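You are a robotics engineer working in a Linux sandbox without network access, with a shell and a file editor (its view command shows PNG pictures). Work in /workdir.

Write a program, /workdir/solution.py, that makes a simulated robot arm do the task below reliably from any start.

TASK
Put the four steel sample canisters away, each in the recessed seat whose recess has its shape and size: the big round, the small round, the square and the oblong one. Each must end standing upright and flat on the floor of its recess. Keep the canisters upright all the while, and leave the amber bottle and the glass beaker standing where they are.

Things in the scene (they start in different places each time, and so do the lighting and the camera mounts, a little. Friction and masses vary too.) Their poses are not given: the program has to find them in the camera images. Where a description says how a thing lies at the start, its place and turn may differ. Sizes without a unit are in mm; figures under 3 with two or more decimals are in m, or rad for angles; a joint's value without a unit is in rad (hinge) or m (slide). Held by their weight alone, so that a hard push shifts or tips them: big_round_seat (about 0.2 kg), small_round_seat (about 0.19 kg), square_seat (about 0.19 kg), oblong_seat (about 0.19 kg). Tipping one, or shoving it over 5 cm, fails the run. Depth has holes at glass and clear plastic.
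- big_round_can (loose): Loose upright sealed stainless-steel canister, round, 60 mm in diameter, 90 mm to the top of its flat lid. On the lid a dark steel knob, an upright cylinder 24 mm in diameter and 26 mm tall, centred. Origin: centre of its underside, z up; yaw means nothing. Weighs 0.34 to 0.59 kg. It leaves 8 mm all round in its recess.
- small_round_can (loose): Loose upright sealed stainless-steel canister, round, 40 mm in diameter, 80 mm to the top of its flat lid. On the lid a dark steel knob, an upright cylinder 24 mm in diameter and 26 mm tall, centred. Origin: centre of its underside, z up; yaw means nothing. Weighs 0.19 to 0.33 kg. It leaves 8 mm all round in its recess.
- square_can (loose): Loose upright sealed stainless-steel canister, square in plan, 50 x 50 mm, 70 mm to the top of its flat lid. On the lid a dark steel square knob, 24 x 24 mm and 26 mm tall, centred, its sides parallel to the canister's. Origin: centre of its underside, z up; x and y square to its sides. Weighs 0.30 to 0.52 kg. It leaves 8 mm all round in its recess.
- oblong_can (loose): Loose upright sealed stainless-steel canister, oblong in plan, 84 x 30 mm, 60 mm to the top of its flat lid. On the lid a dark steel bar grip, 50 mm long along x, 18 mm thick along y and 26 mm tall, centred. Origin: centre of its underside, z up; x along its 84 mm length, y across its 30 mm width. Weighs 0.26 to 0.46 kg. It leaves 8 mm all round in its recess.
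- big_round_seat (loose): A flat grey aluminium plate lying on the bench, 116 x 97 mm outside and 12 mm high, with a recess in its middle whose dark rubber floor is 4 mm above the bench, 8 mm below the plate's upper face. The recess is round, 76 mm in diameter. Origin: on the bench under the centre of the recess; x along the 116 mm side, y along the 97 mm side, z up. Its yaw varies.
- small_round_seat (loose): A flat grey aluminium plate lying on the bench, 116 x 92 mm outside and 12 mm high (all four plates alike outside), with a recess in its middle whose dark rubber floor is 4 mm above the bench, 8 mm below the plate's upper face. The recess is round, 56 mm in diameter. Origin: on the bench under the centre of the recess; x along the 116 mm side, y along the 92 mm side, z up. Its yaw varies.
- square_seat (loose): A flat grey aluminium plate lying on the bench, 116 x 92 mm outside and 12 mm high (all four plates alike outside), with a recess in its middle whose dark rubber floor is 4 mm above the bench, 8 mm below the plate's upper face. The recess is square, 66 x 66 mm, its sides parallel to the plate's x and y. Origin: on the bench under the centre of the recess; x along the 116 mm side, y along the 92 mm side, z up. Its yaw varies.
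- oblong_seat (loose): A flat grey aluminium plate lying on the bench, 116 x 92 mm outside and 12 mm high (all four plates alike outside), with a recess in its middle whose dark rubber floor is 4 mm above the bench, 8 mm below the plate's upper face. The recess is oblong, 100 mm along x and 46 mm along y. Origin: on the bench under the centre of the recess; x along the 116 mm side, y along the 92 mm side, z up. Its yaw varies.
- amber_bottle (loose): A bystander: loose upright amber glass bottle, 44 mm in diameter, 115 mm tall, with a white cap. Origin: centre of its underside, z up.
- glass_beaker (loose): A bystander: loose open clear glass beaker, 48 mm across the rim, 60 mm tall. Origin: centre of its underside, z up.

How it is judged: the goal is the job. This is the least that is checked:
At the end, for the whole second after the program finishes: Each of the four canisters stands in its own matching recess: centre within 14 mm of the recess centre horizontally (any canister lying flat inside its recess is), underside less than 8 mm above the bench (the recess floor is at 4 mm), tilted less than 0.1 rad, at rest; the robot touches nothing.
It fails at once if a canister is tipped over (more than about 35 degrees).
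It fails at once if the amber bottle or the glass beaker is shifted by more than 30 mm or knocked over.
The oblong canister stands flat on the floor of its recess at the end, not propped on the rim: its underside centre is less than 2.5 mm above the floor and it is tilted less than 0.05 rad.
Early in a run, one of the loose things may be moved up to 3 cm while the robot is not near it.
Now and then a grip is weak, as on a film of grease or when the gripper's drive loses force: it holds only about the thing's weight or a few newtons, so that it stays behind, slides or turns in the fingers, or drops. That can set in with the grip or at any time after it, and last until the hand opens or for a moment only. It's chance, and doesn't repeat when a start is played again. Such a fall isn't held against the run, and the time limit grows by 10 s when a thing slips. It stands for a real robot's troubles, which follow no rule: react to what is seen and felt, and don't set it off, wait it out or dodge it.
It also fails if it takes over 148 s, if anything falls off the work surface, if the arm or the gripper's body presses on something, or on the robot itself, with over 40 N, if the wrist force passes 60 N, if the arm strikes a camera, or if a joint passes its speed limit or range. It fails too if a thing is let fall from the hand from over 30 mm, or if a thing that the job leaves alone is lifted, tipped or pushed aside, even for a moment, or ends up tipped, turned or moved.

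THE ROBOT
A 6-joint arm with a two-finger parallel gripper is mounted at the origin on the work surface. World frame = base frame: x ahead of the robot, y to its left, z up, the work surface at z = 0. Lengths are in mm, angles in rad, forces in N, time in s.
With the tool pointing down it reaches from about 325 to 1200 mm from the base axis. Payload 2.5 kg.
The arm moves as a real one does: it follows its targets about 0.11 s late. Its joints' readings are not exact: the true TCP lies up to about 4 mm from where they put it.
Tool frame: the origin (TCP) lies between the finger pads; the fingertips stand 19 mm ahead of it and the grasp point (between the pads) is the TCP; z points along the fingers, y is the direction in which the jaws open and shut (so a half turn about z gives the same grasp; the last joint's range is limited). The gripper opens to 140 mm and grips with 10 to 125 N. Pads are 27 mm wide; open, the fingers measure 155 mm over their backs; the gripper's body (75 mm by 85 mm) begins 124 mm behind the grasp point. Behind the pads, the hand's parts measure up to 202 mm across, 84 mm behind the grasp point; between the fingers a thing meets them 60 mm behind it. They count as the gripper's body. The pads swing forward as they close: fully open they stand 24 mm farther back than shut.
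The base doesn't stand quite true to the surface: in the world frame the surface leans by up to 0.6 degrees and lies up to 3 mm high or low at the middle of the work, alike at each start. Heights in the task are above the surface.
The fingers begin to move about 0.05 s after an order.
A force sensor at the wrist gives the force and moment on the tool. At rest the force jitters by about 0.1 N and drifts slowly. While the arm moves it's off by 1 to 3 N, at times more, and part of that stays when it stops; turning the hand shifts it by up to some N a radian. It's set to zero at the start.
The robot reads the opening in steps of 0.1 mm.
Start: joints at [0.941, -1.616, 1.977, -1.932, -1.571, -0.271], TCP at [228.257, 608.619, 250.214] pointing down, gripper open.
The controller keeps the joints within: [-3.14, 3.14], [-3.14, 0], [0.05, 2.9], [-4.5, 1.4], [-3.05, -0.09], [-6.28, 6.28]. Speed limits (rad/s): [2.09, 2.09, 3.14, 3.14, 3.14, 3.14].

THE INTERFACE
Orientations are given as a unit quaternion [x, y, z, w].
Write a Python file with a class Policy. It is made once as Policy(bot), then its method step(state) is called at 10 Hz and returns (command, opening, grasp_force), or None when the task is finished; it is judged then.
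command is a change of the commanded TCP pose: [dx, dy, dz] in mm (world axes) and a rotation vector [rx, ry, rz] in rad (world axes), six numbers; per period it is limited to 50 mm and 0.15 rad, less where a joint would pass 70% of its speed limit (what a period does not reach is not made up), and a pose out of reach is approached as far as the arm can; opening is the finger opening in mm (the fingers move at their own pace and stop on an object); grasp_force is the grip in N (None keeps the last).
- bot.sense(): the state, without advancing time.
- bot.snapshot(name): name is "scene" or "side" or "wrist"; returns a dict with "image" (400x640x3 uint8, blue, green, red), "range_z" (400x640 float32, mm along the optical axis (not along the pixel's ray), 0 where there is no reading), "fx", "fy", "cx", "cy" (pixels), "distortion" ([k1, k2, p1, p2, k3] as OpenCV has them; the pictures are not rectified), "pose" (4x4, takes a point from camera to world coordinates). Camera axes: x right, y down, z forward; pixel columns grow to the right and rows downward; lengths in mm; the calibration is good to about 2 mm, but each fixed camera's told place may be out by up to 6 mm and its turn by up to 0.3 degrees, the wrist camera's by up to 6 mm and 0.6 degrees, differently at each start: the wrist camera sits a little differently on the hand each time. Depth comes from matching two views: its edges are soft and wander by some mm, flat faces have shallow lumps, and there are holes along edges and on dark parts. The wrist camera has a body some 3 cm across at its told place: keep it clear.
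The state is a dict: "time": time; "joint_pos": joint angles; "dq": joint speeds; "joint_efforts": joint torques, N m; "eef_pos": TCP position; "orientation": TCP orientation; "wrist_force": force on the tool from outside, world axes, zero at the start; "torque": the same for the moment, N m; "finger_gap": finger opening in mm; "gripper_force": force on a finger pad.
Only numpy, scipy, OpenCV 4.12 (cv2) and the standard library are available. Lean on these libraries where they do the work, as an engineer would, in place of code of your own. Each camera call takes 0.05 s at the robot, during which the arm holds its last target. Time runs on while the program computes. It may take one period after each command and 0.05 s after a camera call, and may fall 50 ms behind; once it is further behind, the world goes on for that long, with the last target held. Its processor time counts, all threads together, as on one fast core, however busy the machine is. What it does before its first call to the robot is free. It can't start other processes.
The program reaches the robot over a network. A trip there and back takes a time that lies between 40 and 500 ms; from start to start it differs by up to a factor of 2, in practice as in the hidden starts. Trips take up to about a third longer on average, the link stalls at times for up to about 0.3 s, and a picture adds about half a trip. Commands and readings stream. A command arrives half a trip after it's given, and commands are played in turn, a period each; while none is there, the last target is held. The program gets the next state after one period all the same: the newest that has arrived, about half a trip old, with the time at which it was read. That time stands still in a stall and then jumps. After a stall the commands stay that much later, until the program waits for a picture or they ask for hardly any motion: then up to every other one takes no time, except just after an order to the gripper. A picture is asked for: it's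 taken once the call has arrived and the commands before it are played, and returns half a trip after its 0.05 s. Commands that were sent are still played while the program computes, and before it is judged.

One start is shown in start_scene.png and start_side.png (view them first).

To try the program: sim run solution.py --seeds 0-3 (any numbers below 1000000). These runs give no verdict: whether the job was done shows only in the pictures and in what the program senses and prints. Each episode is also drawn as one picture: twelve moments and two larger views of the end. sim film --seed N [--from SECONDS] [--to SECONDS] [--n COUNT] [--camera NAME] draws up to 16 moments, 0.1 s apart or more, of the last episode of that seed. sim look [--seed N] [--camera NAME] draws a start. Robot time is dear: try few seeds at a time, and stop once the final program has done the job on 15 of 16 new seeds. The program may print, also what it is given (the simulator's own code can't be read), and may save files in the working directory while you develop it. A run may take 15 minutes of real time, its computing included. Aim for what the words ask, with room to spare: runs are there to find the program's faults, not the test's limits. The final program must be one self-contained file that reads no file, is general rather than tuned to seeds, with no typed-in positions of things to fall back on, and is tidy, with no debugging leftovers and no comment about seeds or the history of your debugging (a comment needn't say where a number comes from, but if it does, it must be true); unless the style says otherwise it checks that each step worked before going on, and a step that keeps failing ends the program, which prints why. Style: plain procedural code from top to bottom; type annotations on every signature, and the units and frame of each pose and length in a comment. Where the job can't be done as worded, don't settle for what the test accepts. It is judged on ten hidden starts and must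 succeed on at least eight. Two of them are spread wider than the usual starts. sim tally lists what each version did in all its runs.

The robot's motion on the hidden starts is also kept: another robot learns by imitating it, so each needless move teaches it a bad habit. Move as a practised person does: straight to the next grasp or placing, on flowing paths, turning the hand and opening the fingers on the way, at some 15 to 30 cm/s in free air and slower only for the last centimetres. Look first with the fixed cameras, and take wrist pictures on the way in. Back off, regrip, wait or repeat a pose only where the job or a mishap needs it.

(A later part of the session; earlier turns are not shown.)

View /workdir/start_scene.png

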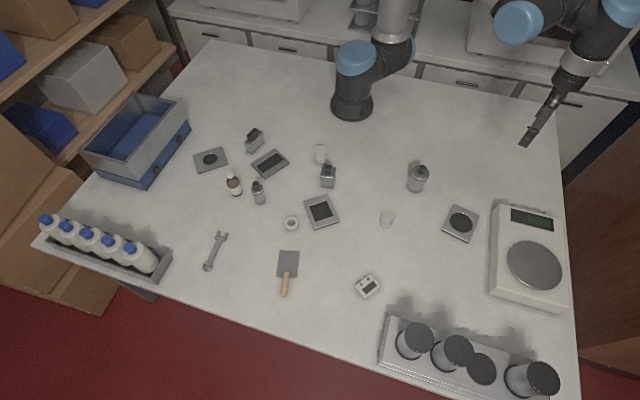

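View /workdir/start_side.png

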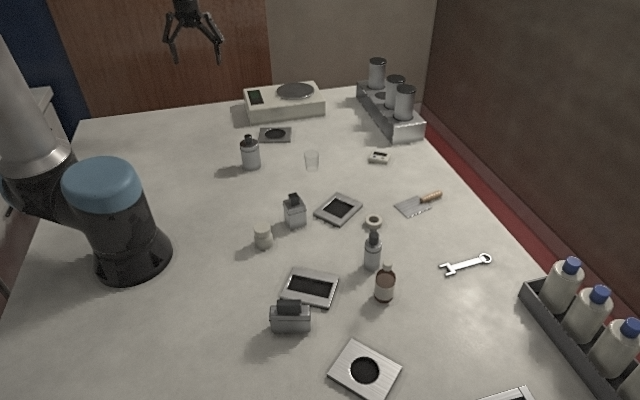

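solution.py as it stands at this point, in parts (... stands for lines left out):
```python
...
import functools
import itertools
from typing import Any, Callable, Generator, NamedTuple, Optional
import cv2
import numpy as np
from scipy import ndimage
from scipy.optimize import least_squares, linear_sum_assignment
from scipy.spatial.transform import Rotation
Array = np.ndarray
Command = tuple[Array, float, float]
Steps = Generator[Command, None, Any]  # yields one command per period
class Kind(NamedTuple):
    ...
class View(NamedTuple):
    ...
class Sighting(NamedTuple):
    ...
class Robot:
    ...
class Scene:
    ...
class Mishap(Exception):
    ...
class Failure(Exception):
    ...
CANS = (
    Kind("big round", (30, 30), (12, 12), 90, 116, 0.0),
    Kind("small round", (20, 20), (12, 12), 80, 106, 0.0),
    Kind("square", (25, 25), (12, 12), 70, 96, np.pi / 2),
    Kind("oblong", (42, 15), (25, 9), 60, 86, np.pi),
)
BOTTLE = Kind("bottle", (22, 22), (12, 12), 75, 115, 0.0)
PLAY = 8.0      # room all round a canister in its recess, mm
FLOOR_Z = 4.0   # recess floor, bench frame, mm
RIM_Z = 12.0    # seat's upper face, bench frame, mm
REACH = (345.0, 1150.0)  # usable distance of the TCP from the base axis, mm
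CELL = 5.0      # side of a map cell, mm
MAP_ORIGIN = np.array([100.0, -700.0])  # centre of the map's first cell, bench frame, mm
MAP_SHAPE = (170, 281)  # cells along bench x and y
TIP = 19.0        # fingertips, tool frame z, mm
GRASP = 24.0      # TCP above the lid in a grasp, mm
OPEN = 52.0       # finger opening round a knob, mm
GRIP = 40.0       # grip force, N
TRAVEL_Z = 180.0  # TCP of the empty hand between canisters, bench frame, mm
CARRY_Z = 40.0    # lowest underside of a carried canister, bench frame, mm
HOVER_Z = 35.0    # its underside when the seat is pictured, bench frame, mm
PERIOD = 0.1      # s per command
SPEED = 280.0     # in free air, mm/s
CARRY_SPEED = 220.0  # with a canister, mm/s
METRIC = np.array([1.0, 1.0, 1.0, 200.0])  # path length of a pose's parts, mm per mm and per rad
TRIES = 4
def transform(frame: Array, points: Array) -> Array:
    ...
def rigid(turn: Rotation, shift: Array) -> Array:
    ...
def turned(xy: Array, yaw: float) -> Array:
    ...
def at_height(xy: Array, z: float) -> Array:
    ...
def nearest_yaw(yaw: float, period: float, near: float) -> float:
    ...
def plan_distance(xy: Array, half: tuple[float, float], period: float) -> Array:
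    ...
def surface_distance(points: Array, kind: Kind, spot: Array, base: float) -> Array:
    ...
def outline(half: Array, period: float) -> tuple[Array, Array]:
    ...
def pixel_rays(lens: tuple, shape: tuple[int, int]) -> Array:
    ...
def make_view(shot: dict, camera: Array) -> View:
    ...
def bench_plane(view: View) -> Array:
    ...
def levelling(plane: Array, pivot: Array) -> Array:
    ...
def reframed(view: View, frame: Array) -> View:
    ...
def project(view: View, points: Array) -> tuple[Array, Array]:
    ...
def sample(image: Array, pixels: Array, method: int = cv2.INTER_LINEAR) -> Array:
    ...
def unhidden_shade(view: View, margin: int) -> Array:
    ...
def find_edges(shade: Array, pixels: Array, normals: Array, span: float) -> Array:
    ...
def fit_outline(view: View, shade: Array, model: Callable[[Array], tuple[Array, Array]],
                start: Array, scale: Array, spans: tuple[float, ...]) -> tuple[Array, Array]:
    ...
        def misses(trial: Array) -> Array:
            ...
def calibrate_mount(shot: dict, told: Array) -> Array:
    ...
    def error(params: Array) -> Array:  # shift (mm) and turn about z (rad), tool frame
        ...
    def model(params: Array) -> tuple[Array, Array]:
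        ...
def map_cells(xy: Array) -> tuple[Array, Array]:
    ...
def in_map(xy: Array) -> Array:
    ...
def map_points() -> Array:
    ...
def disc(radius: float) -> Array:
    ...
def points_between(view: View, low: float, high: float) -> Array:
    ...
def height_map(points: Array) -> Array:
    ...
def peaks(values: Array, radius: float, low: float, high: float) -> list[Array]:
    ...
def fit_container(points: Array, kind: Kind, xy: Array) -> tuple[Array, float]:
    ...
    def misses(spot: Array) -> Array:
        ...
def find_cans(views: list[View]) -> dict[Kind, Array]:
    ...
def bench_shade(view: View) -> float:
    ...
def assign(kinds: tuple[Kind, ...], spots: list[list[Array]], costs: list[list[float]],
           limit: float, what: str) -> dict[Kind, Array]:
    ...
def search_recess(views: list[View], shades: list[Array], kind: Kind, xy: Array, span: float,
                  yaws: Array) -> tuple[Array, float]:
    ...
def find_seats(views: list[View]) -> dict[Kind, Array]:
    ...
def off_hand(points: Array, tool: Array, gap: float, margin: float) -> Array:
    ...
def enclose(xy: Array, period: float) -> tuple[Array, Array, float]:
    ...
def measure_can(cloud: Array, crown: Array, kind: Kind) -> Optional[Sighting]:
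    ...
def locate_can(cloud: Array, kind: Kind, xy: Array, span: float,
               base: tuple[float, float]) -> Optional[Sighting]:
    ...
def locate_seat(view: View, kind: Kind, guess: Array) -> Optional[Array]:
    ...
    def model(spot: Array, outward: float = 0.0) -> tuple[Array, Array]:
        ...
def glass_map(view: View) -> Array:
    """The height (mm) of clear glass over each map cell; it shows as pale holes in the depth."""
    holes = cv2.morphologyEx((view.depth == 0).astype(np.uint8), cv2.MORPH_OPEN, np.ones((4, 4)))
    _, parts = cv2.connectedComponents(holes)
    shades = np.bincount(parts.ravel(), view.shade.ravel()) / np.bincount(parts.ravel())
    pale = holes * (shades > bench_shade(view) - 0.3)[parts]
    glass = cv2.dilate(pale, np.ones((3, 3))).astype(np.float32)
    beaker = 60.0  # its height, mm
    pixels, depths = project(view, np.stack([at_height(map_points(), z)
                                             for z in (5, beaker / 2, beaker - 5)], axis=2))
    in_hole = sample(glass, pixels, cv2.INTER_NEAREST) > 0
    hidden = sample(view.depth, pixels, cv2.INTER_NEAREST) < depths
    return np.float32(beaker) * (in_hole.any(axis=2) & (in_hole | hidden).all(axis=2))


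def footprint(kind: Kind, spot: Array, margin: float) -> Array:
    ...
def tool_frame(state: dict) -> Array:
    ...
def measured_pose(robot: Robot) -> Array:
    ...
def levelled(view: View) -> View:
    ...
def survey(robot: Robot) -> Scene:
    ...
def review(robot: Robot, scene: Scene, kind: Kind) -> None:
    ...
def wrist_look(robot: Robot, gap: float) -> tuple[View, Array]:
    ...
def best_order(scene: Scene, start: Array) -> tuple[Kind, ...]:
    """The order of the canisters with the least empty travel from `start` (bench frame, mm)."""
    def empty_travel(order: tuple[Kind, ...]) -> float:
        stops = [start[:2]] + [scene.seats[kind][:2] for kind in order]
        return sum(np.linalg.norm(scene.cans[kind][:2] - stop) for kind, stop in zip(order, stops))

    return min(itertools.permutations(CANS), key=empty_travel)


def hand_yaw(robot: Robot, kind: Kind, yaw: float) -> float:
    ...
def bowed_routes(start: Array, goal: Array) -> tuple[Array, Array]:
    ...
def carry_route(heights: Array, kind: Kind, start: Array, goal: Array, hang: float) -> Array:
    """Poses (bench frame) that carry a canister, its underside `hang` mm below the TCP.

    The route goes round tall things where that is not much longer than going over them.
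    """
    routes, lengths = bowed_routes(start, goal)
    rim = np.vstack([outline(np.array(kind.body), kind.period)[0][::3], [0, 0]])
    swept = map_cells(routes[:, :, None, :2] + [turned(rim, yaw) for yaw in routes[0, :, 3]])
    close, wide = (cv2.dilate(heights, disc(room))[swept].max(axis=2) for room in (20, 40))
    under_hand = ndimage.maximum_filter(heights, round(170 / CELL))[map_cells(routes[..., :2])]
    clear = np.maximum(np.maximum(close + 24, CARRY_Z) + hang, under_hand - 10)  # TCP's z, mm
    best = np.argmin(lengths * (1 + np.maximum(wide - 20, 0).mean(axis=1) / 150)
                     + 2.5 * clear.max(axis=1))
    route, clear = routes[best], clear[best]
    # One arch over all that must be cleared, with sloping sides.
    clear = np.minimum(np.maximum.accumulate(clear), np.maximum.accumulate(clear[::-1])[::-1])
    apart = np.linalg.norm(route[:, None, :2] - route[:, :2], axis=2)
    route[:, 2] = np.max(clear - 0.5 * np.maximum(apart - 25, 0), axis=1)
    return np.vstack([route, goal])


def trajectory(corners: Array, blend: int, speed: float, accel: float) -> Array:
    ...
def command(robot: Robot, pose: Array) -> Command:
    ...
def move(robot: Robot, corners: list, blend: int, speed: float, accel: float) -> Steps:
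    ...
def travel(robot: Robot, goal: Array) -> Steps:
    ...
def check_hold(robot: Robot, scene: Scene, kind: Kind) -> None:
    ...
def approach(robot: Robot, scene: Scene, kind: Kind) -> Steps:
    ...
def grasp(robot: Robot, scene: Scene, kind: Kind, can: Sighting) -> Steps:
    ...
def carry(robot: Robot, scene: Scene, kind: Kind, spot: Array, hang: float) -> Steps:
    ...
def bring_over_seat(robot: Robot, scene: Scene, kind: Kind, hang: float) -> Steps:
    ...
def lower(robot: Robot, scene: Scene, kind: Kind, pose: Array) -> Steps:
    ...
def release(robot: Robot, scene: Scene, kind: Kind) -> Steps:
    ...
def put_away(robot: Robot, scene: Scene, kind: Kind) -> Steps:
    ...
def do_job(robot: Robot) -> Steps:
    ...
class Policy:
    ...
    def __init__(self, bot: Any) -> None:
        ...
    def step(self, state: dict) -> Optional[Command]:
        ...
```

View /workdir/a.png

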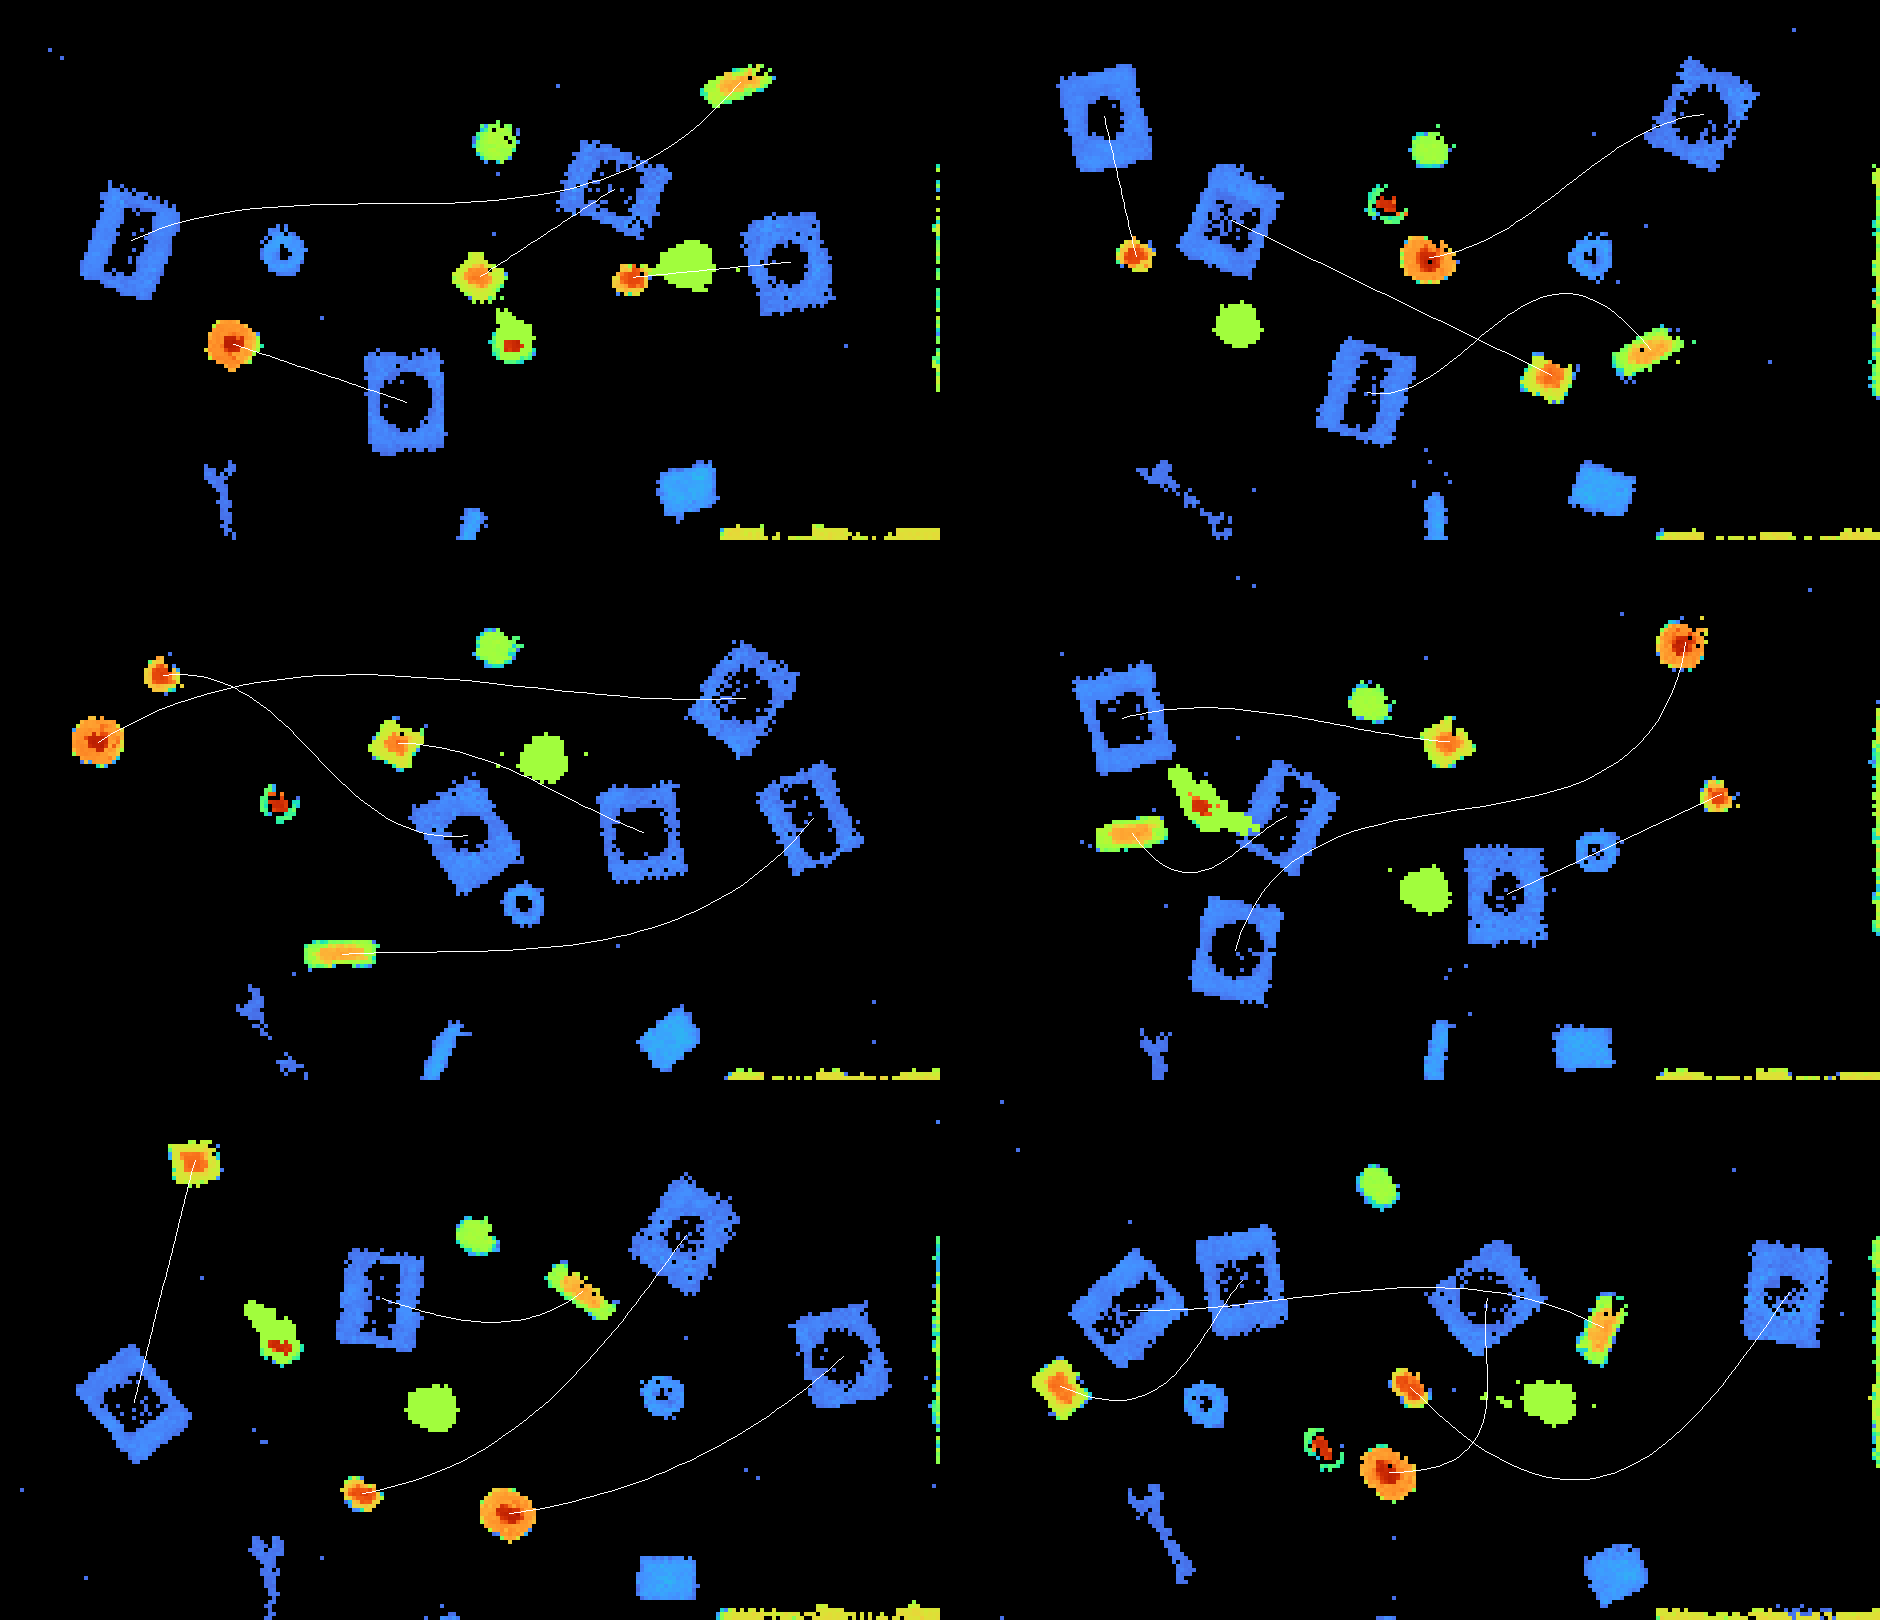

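```bash
cd /workdir; cat > ed.py <<'E'
def ed(*pairs):
    s=open('solution.py').read()
    for a,b in pairs:
        assert s.count(a)==1,(s.count(a),a)
        s=s.replace(a,b)
    open('solution.py','w').write(s)
E
python3 - <<'E'
from ed import ed
ed(('''    return np.float32(beaker) * (in_hole.any(axis=2) & (in_hole | hidden).all(axis=2))
''','''    stands = (in_hole.sum(axis=2) >= 2) & (in_hole | hidden).all(axis=2)
    return np.float32(beaker) * ndimage.binary_opening(stands, disc(10))
'''),
('''    routes, lengths = bowed_routes(start, goal)
    rim =''','''    # Depth shows the bottle's cap but not the glass shoulder round it.
    heights = np.maximum(heights, cv2.dilate(heights * (heights > BOTTLE.top - 12), disc(10)))
    routes, lengths = bowed_routes(start, goal)
    rim ='''),
("close + 24","close + 26"),
('''    """The order of the canisters with the least empty travel from `start` (bench frame, mm)."""
    def empty_travel(order: tuple[Kind, ...]) -> float:
        stops = [start[:2]] + [scene.seats[kind][:2] for kind in order]
        return sum(np.linalg.norm(scene.cans[kind][:2] - stop) for kind, stop in zip(order, stops))

    return min(itertools.permutations(CANS), key=empty_travel)
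''','''    """The order of the canisters with the least travel from the pose `start` (bench frame)."""
    def extra_travel(order: tuple[Kind, ...]) -> float:  # empty moves and detours, mm
        standing, hand, total = dict(scene.cans), start[:2], 0.0
        for kind in order:
            line = np.linspace(standing.pop(kind)[:2], scene.seats[kind][:2], 30)
            total += np.linalg.norm(line[0] - hand)
            for other in standing.values():
                total += 2 * max(100 - np.linalg.norm(line - other[:2], axis=1).min(), 0)
            standing[kind], hand = scene.seats[kind], line[-1]
        return total

    return min(itertools.permutations(CANS), key=extra_travel)
'''))
E
cat >> wrap.py <<'E'
_lc,_ls,_cr=locate_can,locate_seat,carry_route
def locate_can(cl,k,xy,sp,b):
    c=_lc(cl,k,xy,sp,b)
    print({25:'   held',30:'   rel '}.get(sp,k.name),c and (c.knob[:2]-xy,round(float(c.foot[2]),1),round(c.tilt,3),c.whole));return c
def locate_seat(v,k,g):
    s=_ls(v,k,g);print('   seat',None if s is None else s-g);return s
E
cat > go.sh <<'E'
cat solution.py wrap.py > dev.py; sim run dev.py --seeds $1 | sed 's/array//g' | tee -a runs.txt
E
time bash go.sh 1-3
```

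```text
seed 1: ran (33.47 s, 0.34 s of it while the program computed)
  peaks (forces smoothed over 0.04 s; joint_speed as a share of its limit): {'wrist_N': 11.41, 'joint_speed': 0.27}
  printed:
    oblong (([0.63, 0.46]), -0.1, 0.013, True)
       held (([-0.97,  3.43]), 35.8, 0.006, False)
       seat [-1.43 -2.28 -0.03]
       rel  (([-0.29,  0.13]), 3.8, 0.012, True)
    big round (([ -7.81, -18.53]), -0.1, 0.006, True)
       held (([ 0.49, -2.25]), 36.4, 0.005, True)
       seat [ 1.67 -0.83 -0.  ]
       rel  (([-0.04,  0.02]), 3.9, 0.001, True)
    square (([ 0.58, -2.57]), -0.1, 0.006, True)
       held (([0.61, 3.59]), 36.2, 0.013, False)
       seat [-1.18 -0.48 -0.01]
       rel  (([-0.41, -0.23]), 3.9, 0.004, True)
    small round (([-5.51, -0.86]), -0.0, 0.008, True)
       held (([2.98, 1.57]), 36.5, 0.004, False)
       seat [-0.02  1.28 -0.  ]
       rel  (([-0.38, -0.27]), 3.9, 0.002, True)
    All four canisters stand in their recesses.
    LOG 215641360
seed 2: ran (42.76 s, 0.57 s of it while the program computed)
  peaks (forces smoothed over 0.04 s; joint_speed as a share of its limit): {'wrist_N': 12.76, 'joint_speed': 0.39}
  printed:
    square (([ 6.69, 18.79]), -0.1, 0.004, True)
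       held (([ 0.3, -3.3]), 37.6, 0.013, False)
       seat [-0.65 -8.74  0.01]
       rel  (([-0.04,  0.19]), 3.9, 0.006, True)
    big round (([-5.66, -6.78]), -0.1, 0.002, True)
       held (([-1.45, -3.99]), 39.0, 0.004, True)
       seat [-2.01 -7.04 -0.01]
       rel  (([ 0.69, -0.5 ]), 3.9, 0.001, True)
    small round (([-4.41, -7.13]), -0.1, 0.008, True)
       held (([-2.43, -2.05]), 38.5, 0.007, False)
       seat [-2.42 -7.51  0.  ]
       rel  (([0.72, 0.08]), 3.8, 0.004, True)
    oblong (([-3.73, -8.14]), -0.2, 0.01, True)
       held (([ 1.53, -1.99]), 38.8, 0.003, False)
       seat [-0.99 -9.02  0.05]
       rel  (([-0.24, -0.08]), 3.8, 0.01, True)
    All four canisters stand in their recesses.
    LOG 215659568
seed 3: ran (36.87 s, 0.28 s of it while the program computed)
  peaks (forces smoothed over 0.04 s; joint_speed as a share of its limit): {'wrist_N': 23.81, 'joint_speed': 0.33}
  printed:
    small round (([-0.34,  0.37]), 0.2, 0.006, True)
       held (([-1.37,  2.85]), 37.7, 0.007, False)
       seat [-0.94 -4.45  0.  ]
       rel  (([ 0.87, -0.45]), 4.1, 0.006, True)
    big round (([-19.89,  -0.99]), 0.2, 0.005, True)
       held (([-2.99,  1.52]), 36.8, 0.006, True)
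       seat [-3.04 -3.09 -0.03]
       rel  (([ 0.91, -0.56]), 4.2, 0.003, True)
    oblong (([-2.22, -4.63]), 0.1, 0.009, True)
       held (([-0.94,  0.24]), 37.7, 0.009, True)
       seat [-0.34 -2.43  0.  ]
       rel  (([-0.59, -0.17]), 4.1, 0.012, True)
    square (([-2.06, -0.73]), 0.1, 0.005, True)
    28.5 s, square canister: it slipped out of the fingers
    square (([-1.35,  2.08]), 0.1, 0.007, True)
       held (([-2.48,  3.22]), 38.6, 0.013, False)
       seat [-0.64 -1.04  0.02]
       rel  (([ 0.5 , -0.33]), 4.1, 0.004, True)
    All four canisters stand in their recesses.
    LOG 215661210
seed 1 drawn, picture: /workdir/pics/film_10_1.png
seed 2 drawn, picture: /workdir/pics/film_10_2.png
seed 3 drawn, picture: /workdir/pics/film_10_3.png
3 run

real	1m29.593s
user	0m0.065s
sys	0m0.012s
```

View /workdir/pics/film_10_3.png

```bash
cd /workdir; cat > lg.py <<'E'
import sys,pickle,numpy as np
np.set_printoptions(precision=1,suppress=True,linewidth=200)
d=pickle.load(open(f'data/r{sys.argv[1]}.pkl','rb'))
for s,c in d['log']:
    if c and float(sys.argv[2])<=s['time']<=float(sys.argv[3]): print(round(s['time'],2),c[0][:3],c[1],round(s['finger_gap'],1),round(s['gripper_force'],1),s['wrist_force'],s['eef_pos'])
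E
python3 lg.py 215661210 25.5 37
```

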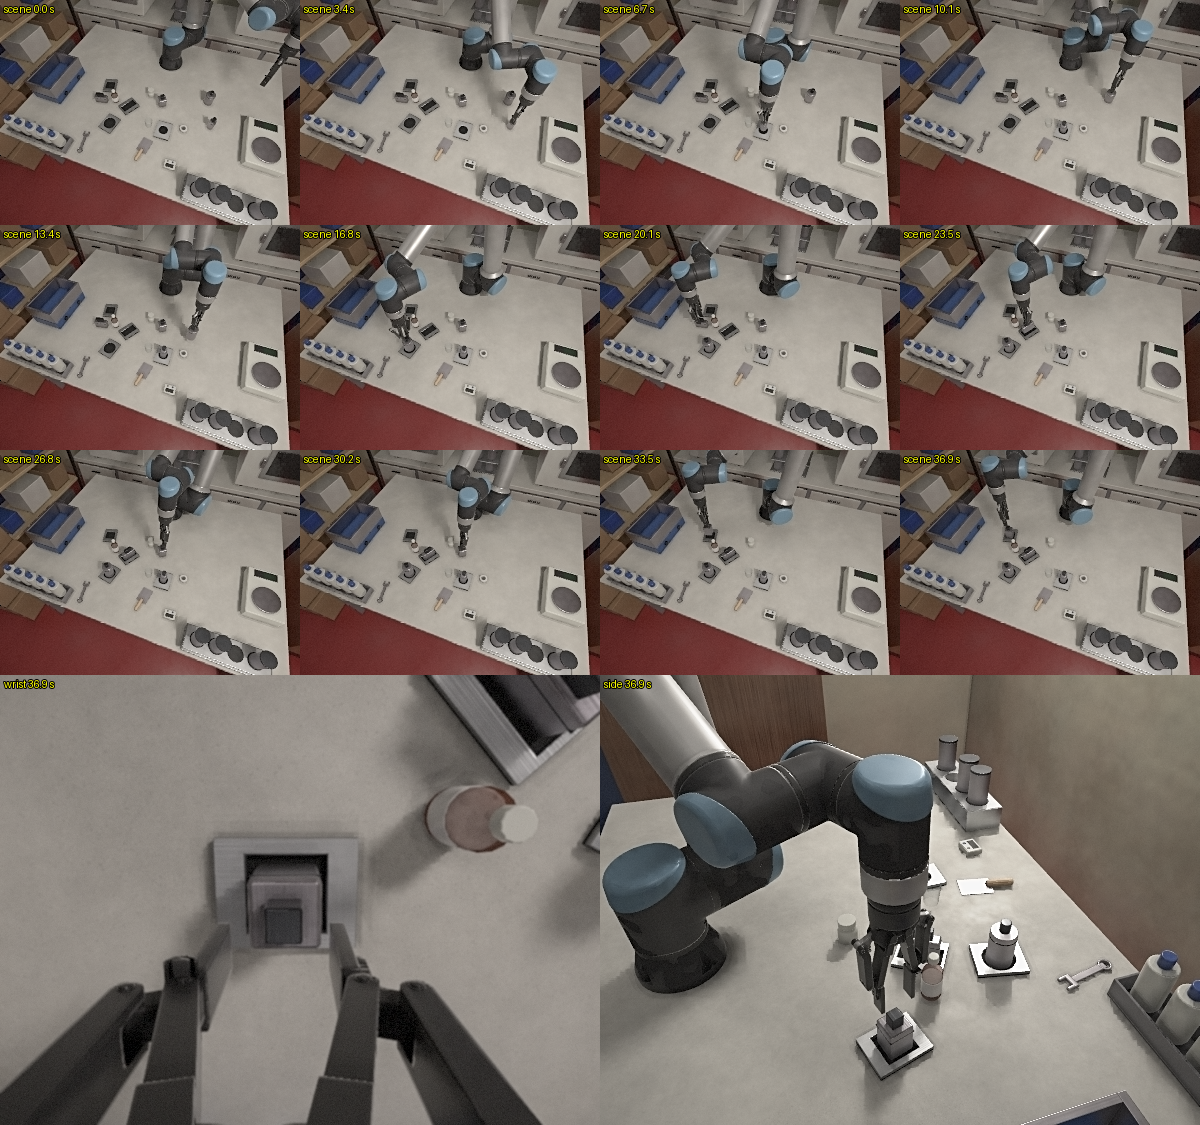

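```text
25.57 [-10.1  22.2  -0.3] 52.0 52.0 0.0 [-0.2 -0.2  0.9] [495.9 -94.4 178.9]
25.68 [-10.1  22.2  -0.3] 52.0 52.0 0.0 [ 0.1 -0.9  0.8] [485.9 -72.5 178.8]
25.77 [-10.1  22.2  -0.3] 52.0 52.0 0.0 [-0.7  0.1  0.5] [475.9 -50.3 178.5]
25.87 [-9.5 21.  -0.7] 52.0 52.0 0.0 [-0.5 -0.4 -0.2] [466.7 -30.  178.3]
25.98 [-6.8 15.  -6.4] 52.0 52.0 0.0 [-0.2 -0.4 -1.2] [455.8  -6.  178. ]
26.07 [ -3.7   8.1 -11.6] 52.0 52.0 0.0 [-1.3  0.5 -1. ] [446.   15.8 177.7]
26.18 [-1.3  2.7 -8.9] 52.0 52.0 0.0 [0.6 1.  0.6] [437.1  35.1 175.3]
26.27 [-0.4  0.8 -3. ] 52.0 52.0 0.0 [-0.1  1.1  0.9] [430.8  48.9 168.3]
26.38 [-0.2 -0.1 -2.3] 52.0 52.0 0.0 [ 0.  -0.1 -0.6] [427.   56.6 158.2]
26.67 [-0.7 -0.3 -6.7] 52.0 52.0 0.0 [-0.1  0.  -0.2] [424.9  60.9 147.1]
26.76 [ -0.8  -0.4 -11.2] 52.0 52.0 0.0 [ 0.1  0.  -0. ] [424.9  60.9 146.6]
26.87 [ -0.3  -0.3 -14.5] 52.0 52.0 0.0 [-0.   0.   0.4] [424.7  60.7 143.3]
26.97 [  0.   -0.1 -11.2] 52.0 52.0 0.0 [-0.1  0.1  0.2] [424.1  60.4 136. ]
27.07 [ 0.  -0.1 -6.7] 52.0 52.0 0.0 [-0.1 -0.4 -0.1] [423.5  60.  124.6]
27.17 [ 0.  -0.  -2.3] 52.0 52.0 0.0 [-0.5 -0.1 -0.5] [423.   59.8 111.5]
27.26 [-0.  0. -0.] 32 52.0 0.0 [-0.8  0.5 -1.5] [422.9  59.7 101.9]
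27.36 [0. 0. 0.] 25 52.0 0.0 [-0.4  0.1 -0.9] [422.7  59.6  95.2]
27.47 [0. 0. 0.] 22 40.0 0.0 [-0.2  0.1 -0.8] [422.7  59.6  92.6]
27.56 [0. 0. 0.] 0 25.5 0.0 [-0.3  0.2 -0.5] [422.8  59.6  92.2]
27.67 [0. 0. 0.] 0 22.9 25.3 [-0.8  0.4  1.7] [423.   59.5  92.3]
27.97 [-0.   0.   2.9] 0 23.6 10.9 [ 0.5 -0.2  0.5] [423.   59.5  92.2]
28.06 [-0.   0.1  8.8] 0 23.6 10.6 [ 0.3 -0.1  0.4] [423.   59.5  92.2]
28.17 [ 0.6 -0.6 14.2] 0 23.6 10.3 [ 0.3  0.2 -1.7] [422.8  59.6  92.9]
28.26 [ 4.3 -5.1 10.3] 0 23.6 9.5 [ 0.2  0.  -2.4] [422.6  59.7  96.5]
28.36 [  8.1 -11.    3.9] 0 23.6 7.8 [-0.6  0.1 -1.2] [422.8  59.6 105.3]
28.47 [0. 0. 0.] 0 16.2 0.0 [-0.7  1.1 -0.5] [424.6  57.7 118.5]
28.57 [-1.4  1.9  1.9] 52.0 0.0 0.0 [-0.5  0.9  0. ] [429.7  51.6 127.6]
28.67 [-4.3  5.7  5.8] 52.0 0.0 0.0 [ 0.5 -1.1  0. ] [434.9  44.8 131.6]
28.77 [-4.2  5.6  6. ] 52.0 11.9 0.0 [ 0.1 -0.1 -0.3] [435.4  43.9 132.7]
28.87 [-1.4  1.9  2. ] 52.0 36.9 0.0 [-0.1  0.  -0.9] [433.3  46.4 135.5]
28.96 [-0.1  0.2 -2.3] 52.0 51.8 0.0 [-0.1 -0.5 -0.8] [430.   50.9 140.2]
29.25 [-0.4  0.6 -6.8] 52.0 52.0 0.0 [-0.3  0.4 -0.2] [424.7  58.  147.9]
29.36 [ -0.6   0.7 -11.4] 52.0 52.0 0.0 [-0.1 -0.1  0.2] [424.7  58.1 147.3]
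29.46 [ -0.2   0.1 -14.8] 52.0 52.0 0.0 [-0.1  0.2  0.6] [424.6  58.4 144.1]
29.56 [  0.   -0.1 -11.4] 52.0 52.0 0.0 [-0.3  0.2  0.6] [424.2  58.9 136.7]
29.66 [ 0.  -0.1 -6.8] 52.0 52.0 0.0 [-0.2 -0.1 -0.4] [423.8  59.4 125.1]
29.76 [ 0.  -0.  -2.3] 52.0 52.0 0.0 [ 0.2  0.2 -0.8] [423.4  59.6 111.9]
29.86 [0. 0. 0.] 32 52.0 0.0 [ 0.1 -0.2 -0.6] [423.2  59.6 102.3]
29.95 [0. 0. 0.] 25 52.0 0.0 [ 0.1  0.  -0.4] [423.1  59.5  96.3]
30.05 [0. 0. 0.] 22 47.9 0.0 [ 0.   0.2 -0.5] [423.1  59.5  93. ]
30.16 [0. 0. 0.] 0 26.7 0.0 [-0.3 -0.1  0. ] [423.2  59.5  92.2]
30.26 [0. 0. 0.] 0 23.1 22.9 [ 2.7 -0.2  0.7] [423.4  59.4  92.2]
30.57 [-0.   0.   2.9] 0 22.2 40.1 [-0.4 -0.   3. ] [423.5  59.4  92.3]
30.68 [-0.   0.1  8.8] 0 22.2 40.1 [-0.3  0.   3. ] [423.5  59.4  92.4]
30.77 [ 0.6 -0.6 14.2] 0 22.2 39.4 [-0.2 -0.1 -3.7] [423.   59.5  92.8]
30.88 [ 4.2 -5.1 10.3] 0 22.2 39.4 [ 0.2 -0.1 -4.2] [422.8  59.7  96.8]
30.98 [  8.1 -10.9   3.9] 0 22.2 39.4 [-0.4  0.2 -3.8] [423.   59.5 106.1]
31.07 [ 10.3 -17.1   0.2] 0 22.2 39.4 [-0.1  0.4 -3.1] [424.6  58.  117.3]
31.18 [  7.9 -20.1   0.2] 0 22.2 39.4 [-0.9  1.  -2.4] [429.8  51.7 127.3]
31.27 [  3.7 -21.2   0.5] 0 22.2 39.4 [-0.9  1.5 -2.9] [438.   40.  131.4]
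31.38 [ -0.6 -21.5   0.9] 0 22.2 39.4 [ 1.2  0.7 -3.7] [447.1  23.2 132.3]
31.48 [ -4.3 -21.    1.5] 0 22.2 39.4 [ 0.4  0.5 -4.1] [454.1   3.4 132.6]
31.57 [ -7.1 -20.3   1.2] 0 22.2 39.4 [ 0.9 -0.1 -3. ] [457.1 -15.9 133.1]
31.68 [ -9.  -19.6   0.4] 0 22.2 39.4 [ 1.   0.7 -3.2] [456.3 -39.1 134.1]
31.77 [-10.3 -19.    0.2] 0 22.2 39.4 [ 0.1 -0.7 -3.6] [451.8 -60.  135.4]
31.88 [-10.9 -18.6   0.2] 0 22.2 39.4 [ 0.2  0.4 -4.6] [444.7 -80.3 136.4]
31.98 [-11.2 -18.5   0.2] 0 22.2 39.4 [-0.2 -0.6 -3.2] [435.6 -99.8 136.9]
32.08 [-11.  -18.6   0.2] 0 22.2 39.4 [-0.  -0.5 -3.5] [ 425.4 -118.8  137.2]
32.17 [-10.4 -18.9   0.2] 0 22.2 39.4 [-0.3  0.1 -3.2] [ 415.4 -135.8  137.3]
32.27 [ -9.2 -19.5   0.2] 0 22.2 39.5 [ 1.   0.4 -3.3] [ 403.5 -155.9  137.6]
32.38 [ -7.4 -20.2   0.3] 0 22.2 39.4 [-0.9 -0.1 -3.3] [ 393.2 -173.5  137.8]
32.48 [ -4.7 -21.    0.9] 0 22.2 39.5 [-0.4 -0.6 -3.6] [ 383.4 -192.   138. ]
32.58 [ -1.  -21.5   0.9] 0 22.2 39.5 [ 0.7 -0.5 -4. ] [ 374.4 -211.4  138.2]
32.67 [  3.2 -21.3   0.3] 0 22.2 39.5 [ 0.5 -0.1 -3.2] [ 367.3 -231.6  138.7]
32.77 [  7.4 -20.2   0.2] 0 22.2 39.5 [-0.5  0.5 -2.9] [ 363.  -252.5  139.5]
32.88 [ 10.1 -17.4   0.2] 0 22.2 39.5 [-1.3 -0.1 -3.7] [ 362.2 -273.8  140.3]
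32.97 [  8.3 -11.5  -2.6] 0 22.2 39.5 [-1.1 -1.2 -3.6] [ 365.  -293.1  140.7]
33.08 [ 4.5 -5.6 -5. ] 0 22.2 39.5 [-0.7 -0.4 -3.4] [ 372.6 -314.6  141. ]
33.17 [ 1.5 -1.8 -1.7] 0 22.2 39.5 [-0.6 -1.  -3.4] [ 381.6 -331.3  140.7]
33.27 [-0.1  0.2 -1.1] 0 22.2 39.5 [ 0.4 -1.1 -2.7] [ 389.2 -342.6  138. ]
33.57 [-0.4  0.7 -3.1] 0 22.2 39.4 [-0.  -0.1 -3.5] [ 395.7 -350.9  131.8]
33.67 [-0.6  1.2 -5.2] 0 22.2 39.4 [-0.1  0.2 -3.6] [ 395.8 -351.   131.5]
33.77 [-0.6  1.1 -6.3] 0 22.2 39.4 [ 0.2 -0.  -3.2] [ 395.7 -350.7  130. ]
33.87 [-0.2  0.3 -6.5] 0 22.2 39.4 [-0.2  0.5 -3.1] [ 395.4 -350.1  127. ]
33.98 [ 0.  -0.1 -5.5] 0 22.2 39.4 [-0.1  0.1 -3.2] [ 394.7 -348.9  121.5]
34.08 [ 0.  -0.  -3.3] 0 22.2 39.4 [ 0.3 -0.2 -3.3] [ 394.3 -348.   115.3]
34.17 [ 0.  -0.  -1.1] 0 22.2 39.4 [ 0.1 -0.1 -3.6] [ 394.  -347.7  109.1]
34.27 [ 0.  -0.  -0.5] 0 22.2 39.4 [-0.1  0.2 -4. ] [ 394.  -347.6  104.1]
34.38 [ 0.  -0.  -0.1] 0 22.2 39.4 [-0.3  0.1 -3.7] [ 393.9 -347.6  101. ]
34.48 [0. 0. 0.] 52.0 22.2 40.5 [-2.7  3.1  8.5] [ 394.  -347.7   99.8]
34.58 [0. 0. 0.] 52.0 22.2 41.5 [-5.6  7.2 17.1] [ 394.2 -348.1   99.8]
34.67 [-0.   0.   3.4] 52.0 32.2 0.0 [-0.1  0.2 -0.3] [ 394.2 -348.    99.5]
34.97 [-0.   0.1 10. ] 52.0 52.0 0.0 [-0.   0.2 -0.1] [ 394.1 -348.    99.3]
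35.08 [-0.   0.2 16.7] 52.0 52.0 0.0 [-0.4  0.3 -0.6] [ 394.1 -347.8  100.4]
35.17 [-0.   0.2 16.7] 52.0 52.0 0.0 [-0.3 -0.  -1.1] [ 394.  -347.7  104.9]
35.27 [-0.   0.1 10. ] 52.0 52.0 0.0 [-0.3  0.3 -1.7] [ 394.  -347.5  115.6]
35.38 [-0.   0.   3.4] 52.0 52.0 0.0 [0.7 0.2 0.1] [ 394.1 -347.6  131.2]
```

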